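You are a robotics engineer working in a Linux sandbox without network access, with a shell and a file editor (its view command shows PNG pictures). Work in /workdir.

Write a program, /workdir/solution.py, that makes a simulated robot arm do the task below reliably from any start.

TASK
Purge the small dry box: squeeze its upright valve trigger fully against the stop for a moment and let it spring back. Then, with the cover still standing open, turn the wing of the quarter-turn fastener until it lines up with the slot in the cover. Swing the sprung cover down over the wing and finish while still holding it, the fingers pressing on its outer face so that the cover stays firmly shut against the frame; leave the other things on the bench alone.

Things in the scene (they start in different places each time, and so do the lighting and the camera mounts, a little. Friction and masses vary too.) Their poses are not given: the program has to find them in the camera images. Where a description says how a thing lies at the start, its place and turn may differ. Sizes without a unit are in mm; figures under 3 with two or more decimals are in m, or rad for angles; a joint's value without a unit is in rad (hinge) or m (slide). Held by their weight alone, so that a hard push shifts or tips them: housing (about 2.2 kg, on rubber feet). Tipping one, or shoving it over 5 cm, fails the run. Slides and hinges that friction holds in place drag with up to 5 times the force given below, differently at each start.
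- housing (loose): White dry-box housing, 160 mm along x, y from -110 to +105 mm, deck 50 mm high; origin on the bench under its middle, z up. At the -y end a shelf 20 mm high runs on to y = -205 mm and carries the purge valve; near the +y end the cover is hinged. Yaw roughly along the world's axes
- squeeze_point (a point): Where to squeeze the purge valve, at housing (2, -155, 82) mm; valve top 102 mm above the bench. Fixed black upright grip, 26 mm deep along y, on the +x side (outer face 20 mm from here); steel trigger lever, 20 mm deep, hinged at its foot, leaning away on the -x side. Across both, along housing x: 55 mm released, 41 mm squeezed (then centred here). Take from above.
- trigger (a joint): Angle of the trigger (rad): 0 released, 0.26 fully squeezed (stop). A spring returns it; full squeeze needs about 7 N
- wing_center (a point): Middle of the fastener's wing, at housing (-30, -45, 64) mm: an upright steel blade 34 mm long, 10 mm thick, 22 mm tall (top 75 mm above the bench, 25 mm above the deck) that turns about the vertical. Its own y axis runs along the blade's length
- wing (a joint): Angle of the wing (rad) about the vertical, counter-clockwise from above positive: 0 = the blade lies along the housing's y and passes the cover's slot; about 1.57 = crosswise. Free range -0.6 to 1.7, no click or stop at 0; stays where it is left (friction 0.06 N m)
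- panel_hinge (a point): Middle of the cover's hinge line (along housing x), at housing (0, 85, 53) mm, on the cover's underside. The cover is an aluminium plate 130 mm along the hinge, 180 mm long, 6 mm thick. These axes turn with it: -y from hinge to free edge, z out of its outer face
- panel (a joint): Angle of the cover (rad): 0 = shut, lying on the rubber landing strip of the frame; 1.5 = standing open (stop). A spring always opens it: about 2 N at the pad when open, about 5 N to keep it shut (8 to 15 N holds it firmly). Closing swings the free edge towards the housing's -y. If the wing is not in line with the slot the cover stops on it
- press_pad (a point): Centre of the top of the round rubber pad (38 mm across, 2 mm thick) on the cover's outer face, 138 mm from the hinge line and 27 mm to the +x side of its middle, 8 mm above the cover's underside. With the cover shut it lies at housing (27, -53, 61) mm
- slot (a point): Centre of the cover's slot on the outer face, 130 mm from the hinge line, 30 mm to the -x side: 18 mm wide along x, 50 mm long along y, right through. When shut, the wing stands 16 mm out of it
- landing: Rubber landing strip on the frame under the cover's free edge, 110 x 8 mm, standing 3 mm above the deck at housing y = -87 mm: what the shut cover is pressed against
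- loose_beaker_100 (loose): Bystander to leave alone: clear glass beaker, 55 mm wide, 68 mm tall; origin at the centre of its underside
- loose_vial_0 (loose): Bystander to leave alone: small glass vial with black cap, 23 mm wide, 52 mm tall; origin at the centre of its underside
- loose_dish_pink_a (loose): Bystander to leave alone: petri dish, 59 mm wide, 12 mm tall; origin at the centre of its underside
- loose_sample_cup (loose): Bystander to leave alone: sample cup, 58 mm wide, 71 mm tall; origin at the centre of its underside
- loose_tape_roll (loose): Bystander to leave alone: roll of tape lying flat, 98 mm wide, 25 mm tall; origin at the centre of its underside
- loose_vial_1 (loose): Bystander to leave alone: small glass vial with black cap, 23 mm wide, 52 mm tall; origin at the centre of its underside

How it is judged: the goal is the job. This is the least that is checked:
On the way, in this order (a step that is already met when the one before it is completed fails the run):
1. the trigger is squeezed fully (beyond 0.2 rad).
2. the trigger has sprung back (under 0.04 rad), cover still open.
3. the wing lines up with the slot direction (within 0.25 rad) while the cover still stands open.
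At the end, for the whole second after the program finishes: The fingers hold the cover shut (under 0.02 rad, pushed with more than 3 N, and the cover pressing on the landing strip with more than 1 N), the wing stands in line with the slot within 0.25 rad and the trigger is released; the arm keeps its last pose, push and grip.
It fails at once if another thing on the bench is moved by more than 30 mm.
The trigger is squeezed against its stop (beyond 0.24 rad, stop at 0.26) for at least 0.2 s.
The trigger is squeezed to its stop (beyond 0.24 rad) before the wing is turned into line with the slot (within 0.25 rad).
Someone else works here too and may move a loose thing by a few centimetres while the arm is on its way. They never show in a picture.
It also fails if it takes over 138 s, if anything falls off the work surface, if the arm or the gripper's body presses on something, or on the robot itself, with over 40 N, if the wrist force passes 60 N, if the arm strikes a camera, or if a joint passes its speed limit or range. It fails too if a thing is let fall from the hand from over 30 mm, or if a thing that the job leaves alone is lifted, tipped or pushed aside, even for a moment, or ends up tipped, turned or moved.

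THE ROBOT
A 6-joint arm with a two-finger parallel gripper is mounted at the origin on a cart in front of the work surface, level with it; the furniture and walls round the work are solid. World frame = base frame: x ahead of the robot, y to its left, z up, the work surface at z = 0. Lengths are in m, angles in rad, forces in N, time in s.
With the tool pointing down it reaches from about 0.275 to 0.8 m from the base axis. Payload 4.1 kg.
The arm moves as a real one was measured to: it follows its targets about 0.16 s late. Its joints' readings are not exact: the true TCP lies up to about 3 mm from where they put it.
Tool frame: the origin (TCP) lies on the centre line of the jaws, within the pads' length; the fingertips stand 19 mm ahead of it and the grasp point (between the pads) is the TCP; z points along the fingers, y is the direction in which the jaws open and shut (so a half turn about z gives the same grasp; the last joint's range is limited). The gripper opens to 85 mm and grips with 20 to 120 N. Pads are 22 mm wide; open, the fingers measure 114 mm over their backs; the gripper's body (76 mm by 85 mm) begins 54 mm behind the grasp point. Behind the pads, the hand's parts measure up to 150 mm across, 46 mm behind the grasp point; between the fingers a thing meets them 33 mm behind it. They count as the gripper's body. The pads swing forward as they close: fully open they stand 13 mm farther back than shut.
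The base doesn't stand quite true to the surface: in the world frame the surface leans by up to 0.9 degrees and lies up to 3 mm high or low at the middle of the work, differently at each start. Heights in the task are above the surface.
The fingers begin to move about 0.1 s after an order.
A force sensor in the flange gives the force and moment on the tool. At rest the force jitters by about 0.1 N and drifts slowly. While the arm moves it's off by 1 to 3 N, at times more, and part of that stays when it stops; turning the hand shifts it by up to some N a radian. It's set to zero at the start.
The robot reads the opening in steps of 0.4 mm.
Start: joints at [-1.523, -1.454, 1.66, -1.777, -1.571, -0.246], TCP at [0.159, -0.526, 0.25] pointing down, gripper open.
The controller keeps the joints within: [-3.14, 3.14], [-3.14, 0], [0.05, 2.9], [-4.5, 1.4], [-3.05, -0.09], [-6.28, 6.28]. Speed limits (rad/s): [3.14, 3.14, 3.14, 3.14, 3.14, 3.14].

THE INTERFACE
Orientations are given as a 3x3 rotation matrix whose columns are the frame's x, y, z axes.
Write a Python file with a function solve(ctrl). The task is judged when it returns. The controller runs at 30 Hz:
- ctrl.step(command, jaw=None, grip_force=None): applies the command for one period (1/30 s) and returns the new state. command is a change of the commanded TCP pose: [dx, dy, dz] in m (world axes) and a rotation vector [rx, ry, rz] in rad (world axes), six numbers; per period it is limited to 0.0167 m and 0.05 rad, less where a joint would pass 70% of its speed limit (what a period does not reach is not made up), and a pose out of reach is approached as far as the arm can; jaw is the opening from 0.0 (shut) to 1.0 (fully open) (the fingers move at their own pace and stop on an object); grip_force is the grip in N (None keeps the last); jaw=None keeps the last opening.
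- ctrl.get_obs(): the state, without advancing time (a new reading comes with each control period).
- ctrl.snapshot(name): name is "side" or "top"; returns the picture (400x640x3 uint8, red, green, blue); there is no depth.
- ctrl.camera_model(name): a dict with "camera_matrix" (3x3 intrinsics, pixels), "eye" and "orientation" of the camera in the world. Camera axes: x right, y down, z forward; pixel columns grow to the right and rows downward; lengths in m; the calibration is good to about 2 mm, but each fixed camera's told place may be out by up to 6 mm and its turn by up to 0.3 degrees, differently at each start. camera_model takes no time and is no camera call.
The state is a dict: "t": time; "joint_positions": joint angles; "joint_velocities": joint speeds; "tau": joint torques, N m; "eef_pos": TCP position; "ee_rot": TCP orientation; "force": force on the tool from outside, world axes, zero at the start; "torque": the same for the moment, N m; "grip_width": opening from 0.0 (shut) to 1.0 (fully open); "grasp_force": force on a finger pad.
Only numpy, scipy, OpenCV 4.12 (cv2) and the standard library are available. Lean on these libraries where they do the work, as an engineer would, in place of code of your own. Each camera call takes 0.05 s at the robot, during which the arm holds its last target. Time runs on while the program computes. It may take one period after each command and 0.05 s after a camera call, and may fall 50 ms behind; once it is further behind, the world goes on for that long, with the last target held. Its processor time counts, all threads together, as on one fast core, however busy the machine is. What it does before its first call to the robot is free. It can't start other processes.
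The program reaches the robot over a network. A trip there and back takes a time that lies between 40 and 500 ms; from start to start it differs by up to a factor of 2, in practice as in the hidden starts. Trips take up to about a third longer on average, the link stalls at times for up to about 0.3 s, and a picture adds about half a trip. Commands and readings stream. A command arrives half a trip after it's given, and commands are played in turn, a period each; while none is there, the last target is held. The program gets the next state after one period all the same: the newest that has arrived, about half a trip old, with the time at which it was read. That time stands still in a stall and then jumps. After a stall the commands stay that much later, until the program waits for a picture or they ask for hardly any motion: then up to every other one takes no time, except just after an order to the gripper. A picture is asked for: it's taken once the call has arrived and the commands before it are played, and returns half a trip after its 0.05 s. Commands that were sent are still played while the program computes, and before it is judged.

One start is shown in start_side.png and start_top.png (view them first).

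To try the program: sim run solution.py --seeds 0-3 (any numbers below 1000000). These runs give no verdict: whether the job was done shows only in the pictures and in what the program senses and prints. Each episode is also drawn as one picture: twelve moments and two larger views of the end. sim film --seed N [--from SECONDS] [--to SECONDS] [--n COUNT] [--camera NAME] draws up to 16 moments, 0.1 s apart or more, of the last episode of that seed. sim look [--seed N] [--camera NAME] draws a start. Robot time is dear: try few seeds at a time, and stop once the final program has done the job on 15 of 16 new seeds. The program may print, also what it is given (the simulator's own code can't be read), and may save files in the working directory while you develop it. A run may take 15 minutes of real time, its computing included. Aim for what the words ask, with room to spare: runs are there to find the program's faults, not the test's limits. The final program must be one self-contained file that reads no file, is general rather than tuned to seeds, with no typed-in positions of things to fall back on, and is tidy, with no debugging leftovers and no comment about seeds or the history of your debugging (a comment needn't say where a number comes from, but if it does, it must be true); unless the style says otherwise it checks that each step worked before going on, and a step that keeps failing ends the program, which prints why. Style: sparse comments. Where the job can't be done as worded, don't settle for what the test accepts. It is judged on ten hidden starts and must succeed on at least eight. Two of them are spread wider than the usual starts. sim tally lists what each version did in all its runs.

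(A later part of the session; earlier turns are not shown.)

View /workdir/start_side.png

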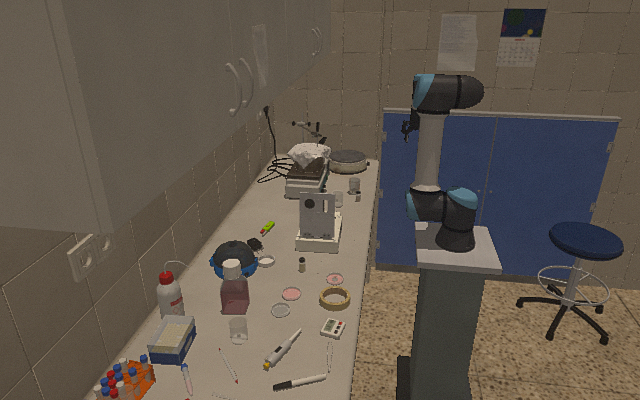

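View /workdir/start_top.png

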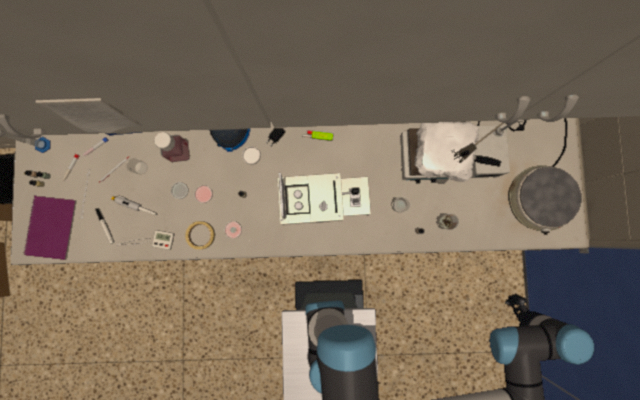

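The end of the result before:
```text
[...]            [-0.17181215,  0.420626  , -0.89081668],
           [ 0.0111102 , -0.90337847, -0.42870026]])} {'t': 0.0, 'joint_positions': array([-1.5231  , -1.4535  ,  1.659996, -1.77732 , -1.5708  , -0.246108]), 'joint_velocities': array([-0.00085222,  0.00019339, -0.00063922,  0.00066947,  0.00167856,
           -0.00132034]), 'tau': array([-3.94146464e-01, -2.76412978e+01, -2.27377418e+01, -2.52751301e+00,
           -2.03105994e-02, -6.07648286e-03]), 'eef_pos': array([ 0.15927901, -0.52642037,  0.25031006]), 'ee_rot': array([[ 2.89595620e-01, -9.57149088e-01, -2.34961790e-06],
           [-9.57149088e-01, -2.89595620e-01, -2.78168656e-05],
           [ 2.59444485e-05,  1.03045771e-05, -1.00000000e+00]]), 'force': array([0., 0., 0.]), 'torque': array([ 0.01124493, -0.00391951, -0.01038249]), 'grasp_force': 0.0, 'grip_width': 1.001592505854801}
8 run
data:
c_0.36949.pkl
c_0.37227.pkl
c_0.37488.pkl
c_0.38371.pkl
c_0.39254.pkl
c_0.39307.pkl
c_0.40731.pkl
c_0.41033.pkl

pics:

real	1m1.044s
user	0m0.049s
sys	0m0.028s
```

```bash
cd /workdir; cat > mont.py <<'E'
import pickle,glob,cv2,numpy as np
T=[];S=[];F=[]
for f in sorted(glob.glob('data/c_*.pkl')):
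    d=pickle.load(open(f,'rb'))
    t=np.mean(d['top'],0).astype('uint8')[...,::-1];s=np.mean(d['side'],0).astype('uint8')[...,::-1]
    print(f,np.std(np.array(d['top'],float),0).mean())
    T.append(cv2.resize(t[150:250,245:405],None,fx=5,fy=5,interpolation=cv2.INTER_CUBIC))
    S.append(cv2.resize(s[165:275,240:400],None,fx=5,fy=5,interpolation=cv2.INTER_CUBIC))
    F.append(t)
for n,L in (('T',T),('S',S),('F',F)):
    cv2.imwrite(n+'.png',cv2.vconcat([cv2.hconcat(L[i:i+2]) for i in range(0,8,2)]))
E
python3 mont.py
```

View /workdir/T.png

View /workdir/S.png

View /workdir/F.png

```text
data/c_0.36949.pkl 1.0739605920322648
data/c_0.37227.pkl 1.0246713564537937
data/c_0.37488.pkl 1.0290046982278103
data/c_0.38371.pkl 1.1072397931314824
data/c_0.39254.pkl 1.0773302102660787
data/c_0.39307.pkl 1.0007444653652293
data/c_0.40731.pkl 1.0105494653268026
data/c_0.41033.pkl 1.0461443802234673
```

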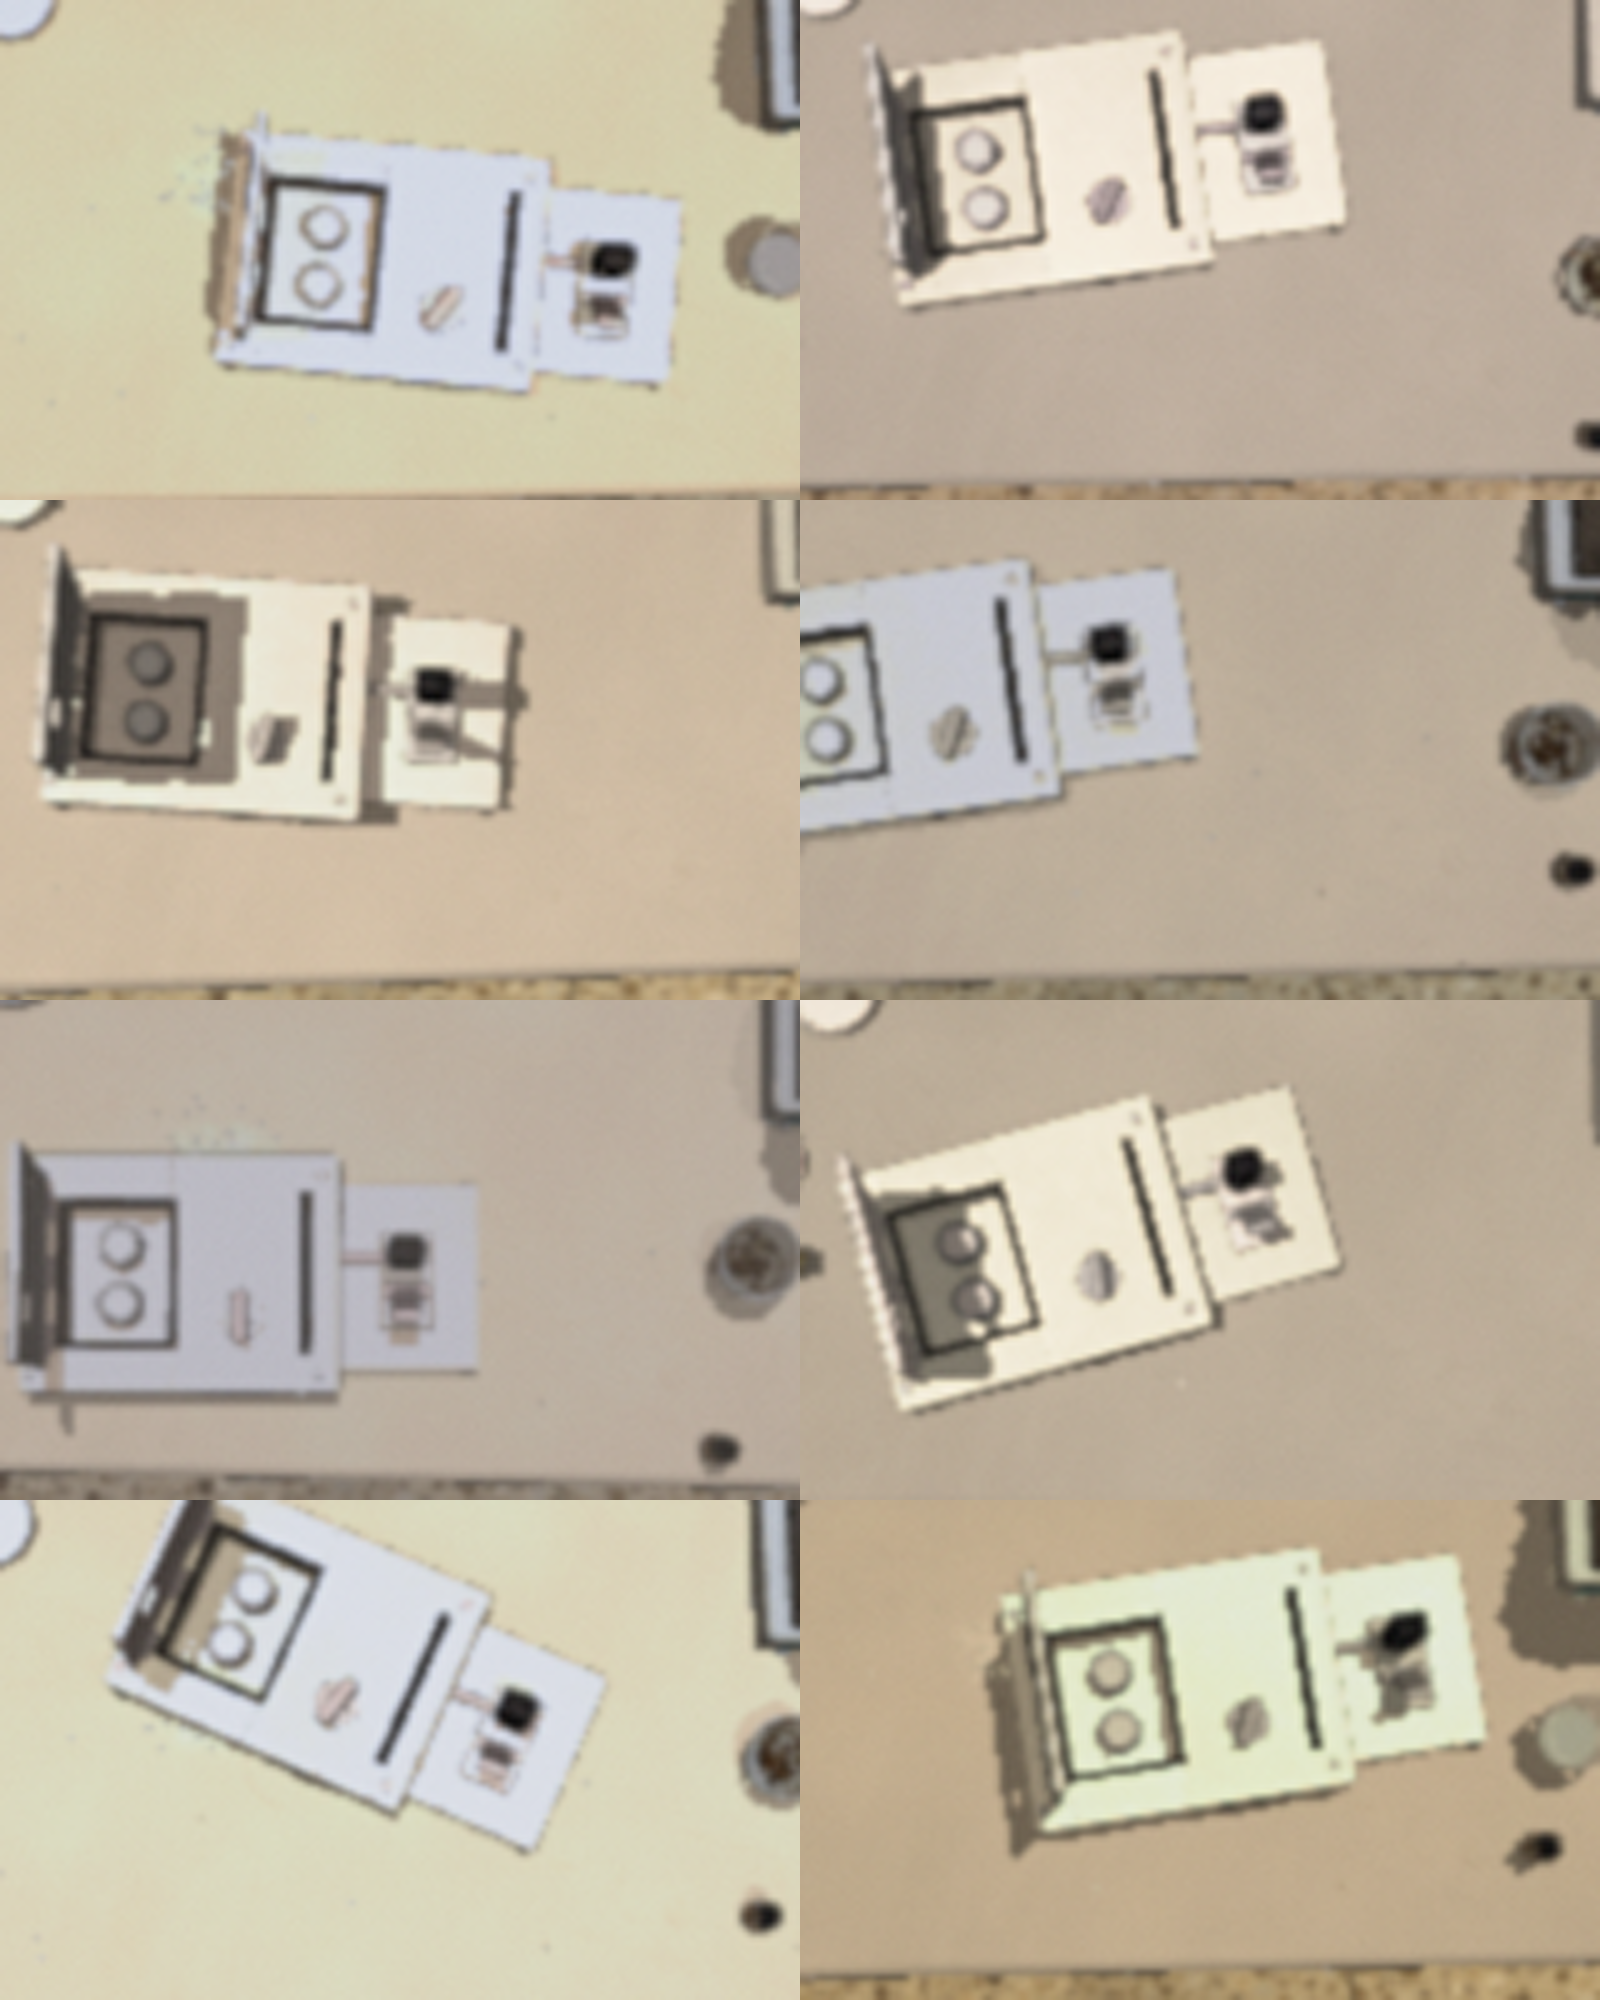

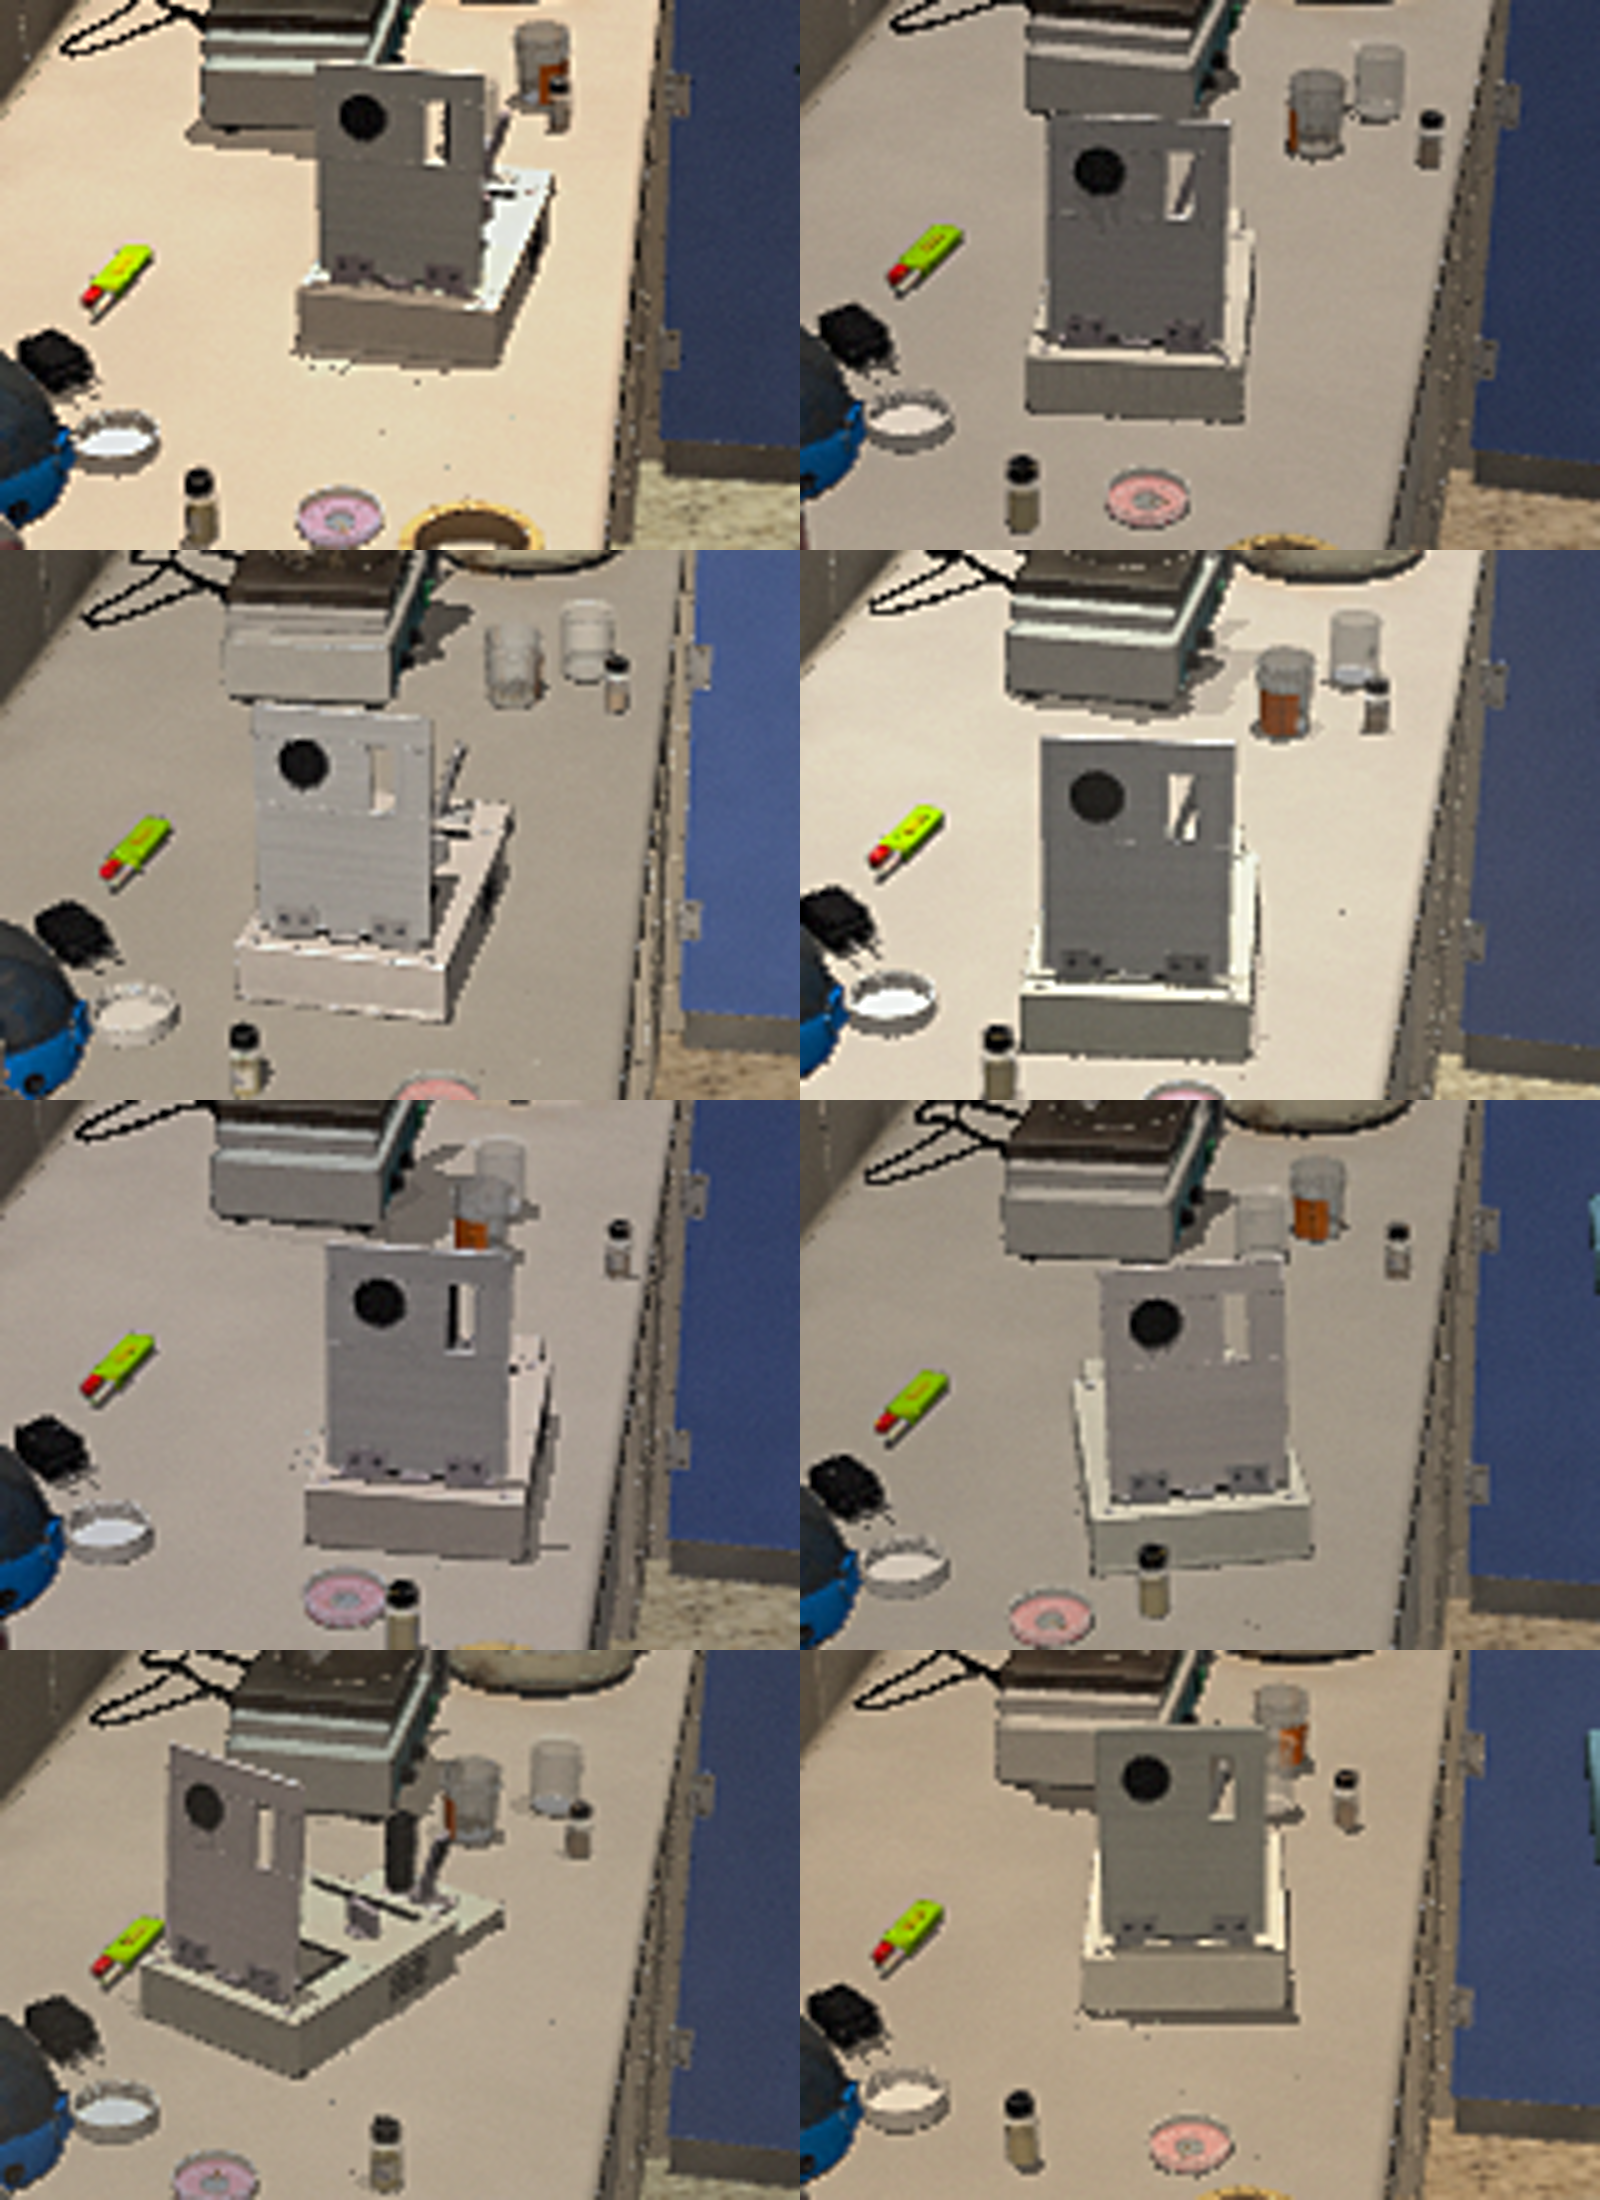

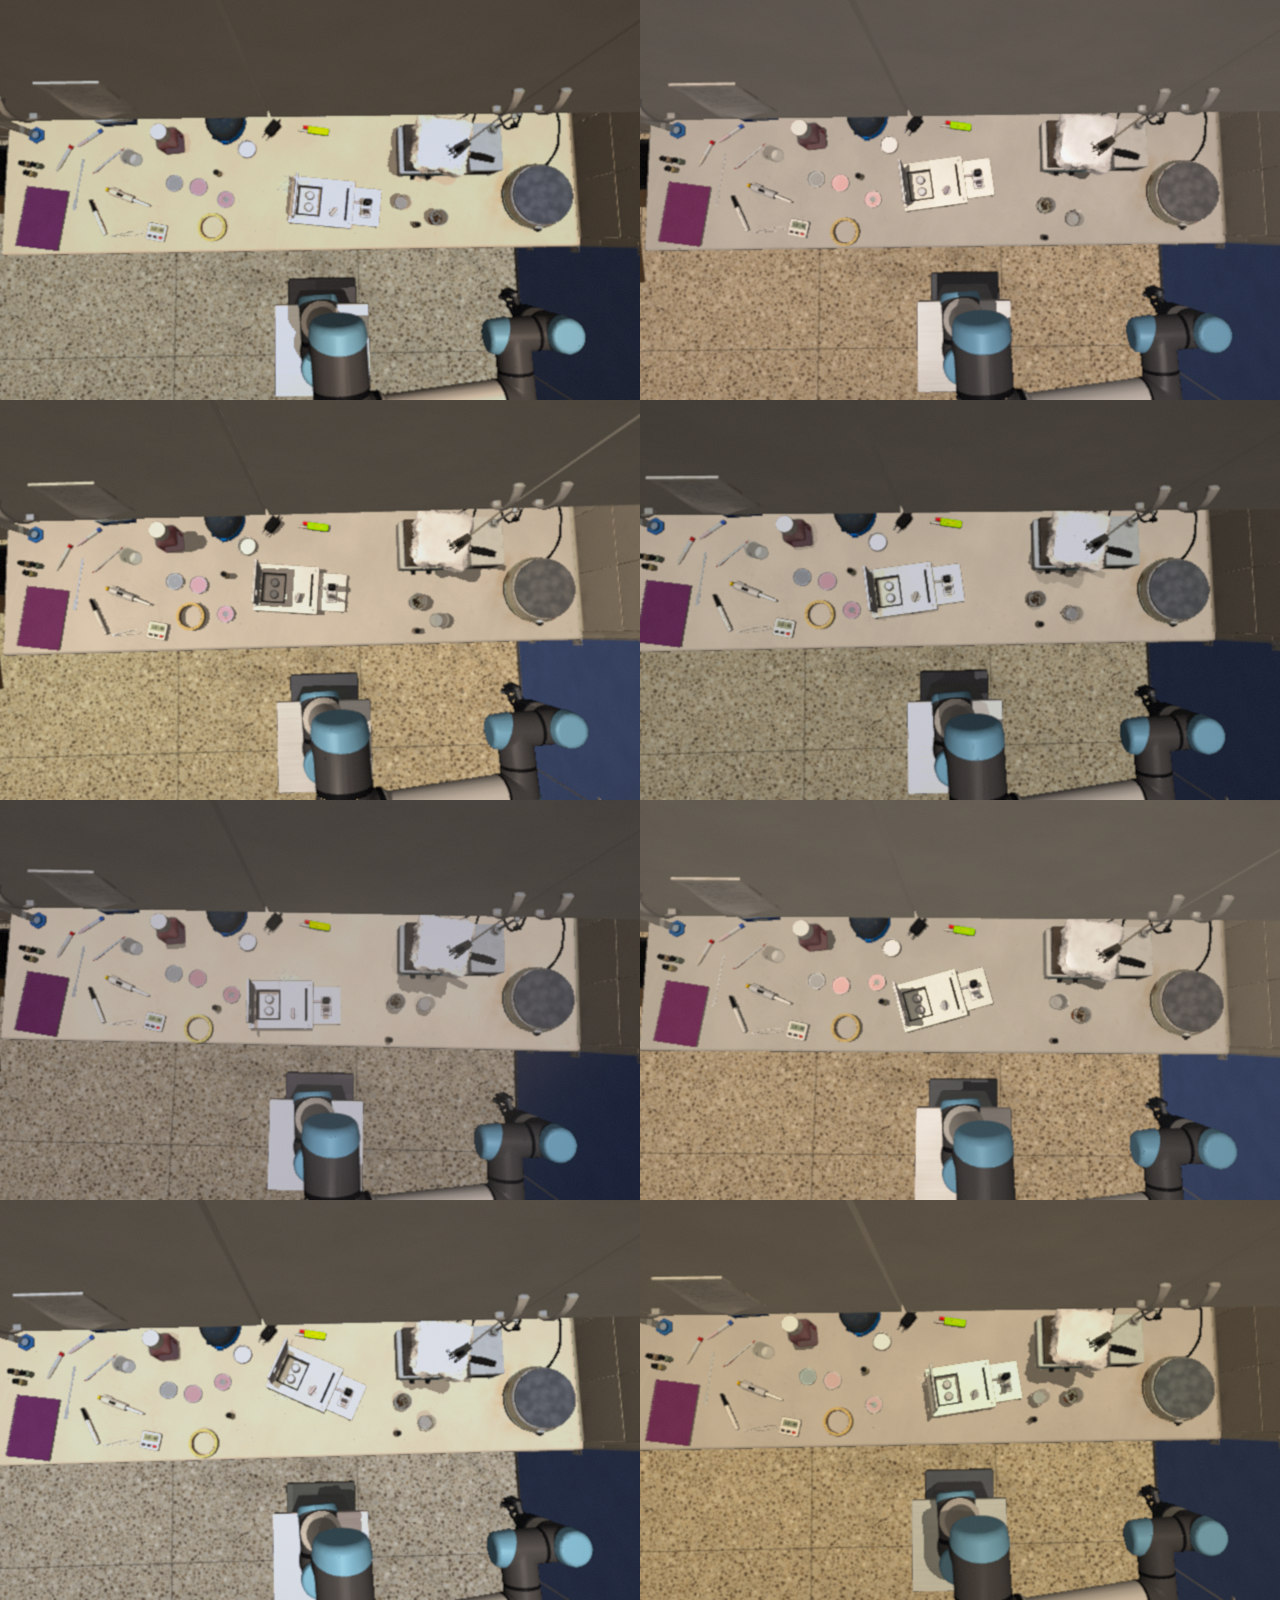

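```bash
cd /workdir; cat > geo.py <<'E'
import pickle,glob,cv2,numpy as np
d=pickle.load(open('data/c_0.39307.pkl','rb'))
cv2.imwrite('z.png',cv2.vconcat([cv2.resize((255*(np.mean(d[n],0)/255)**.6).astype('uint8')[...,::-1],None,fx=2.5,fy=2.5,interpolation=cv2.INTER_CUBIC) for n in ('top','side')]))
E
python3 geo.py
```

View /workdir/z.png

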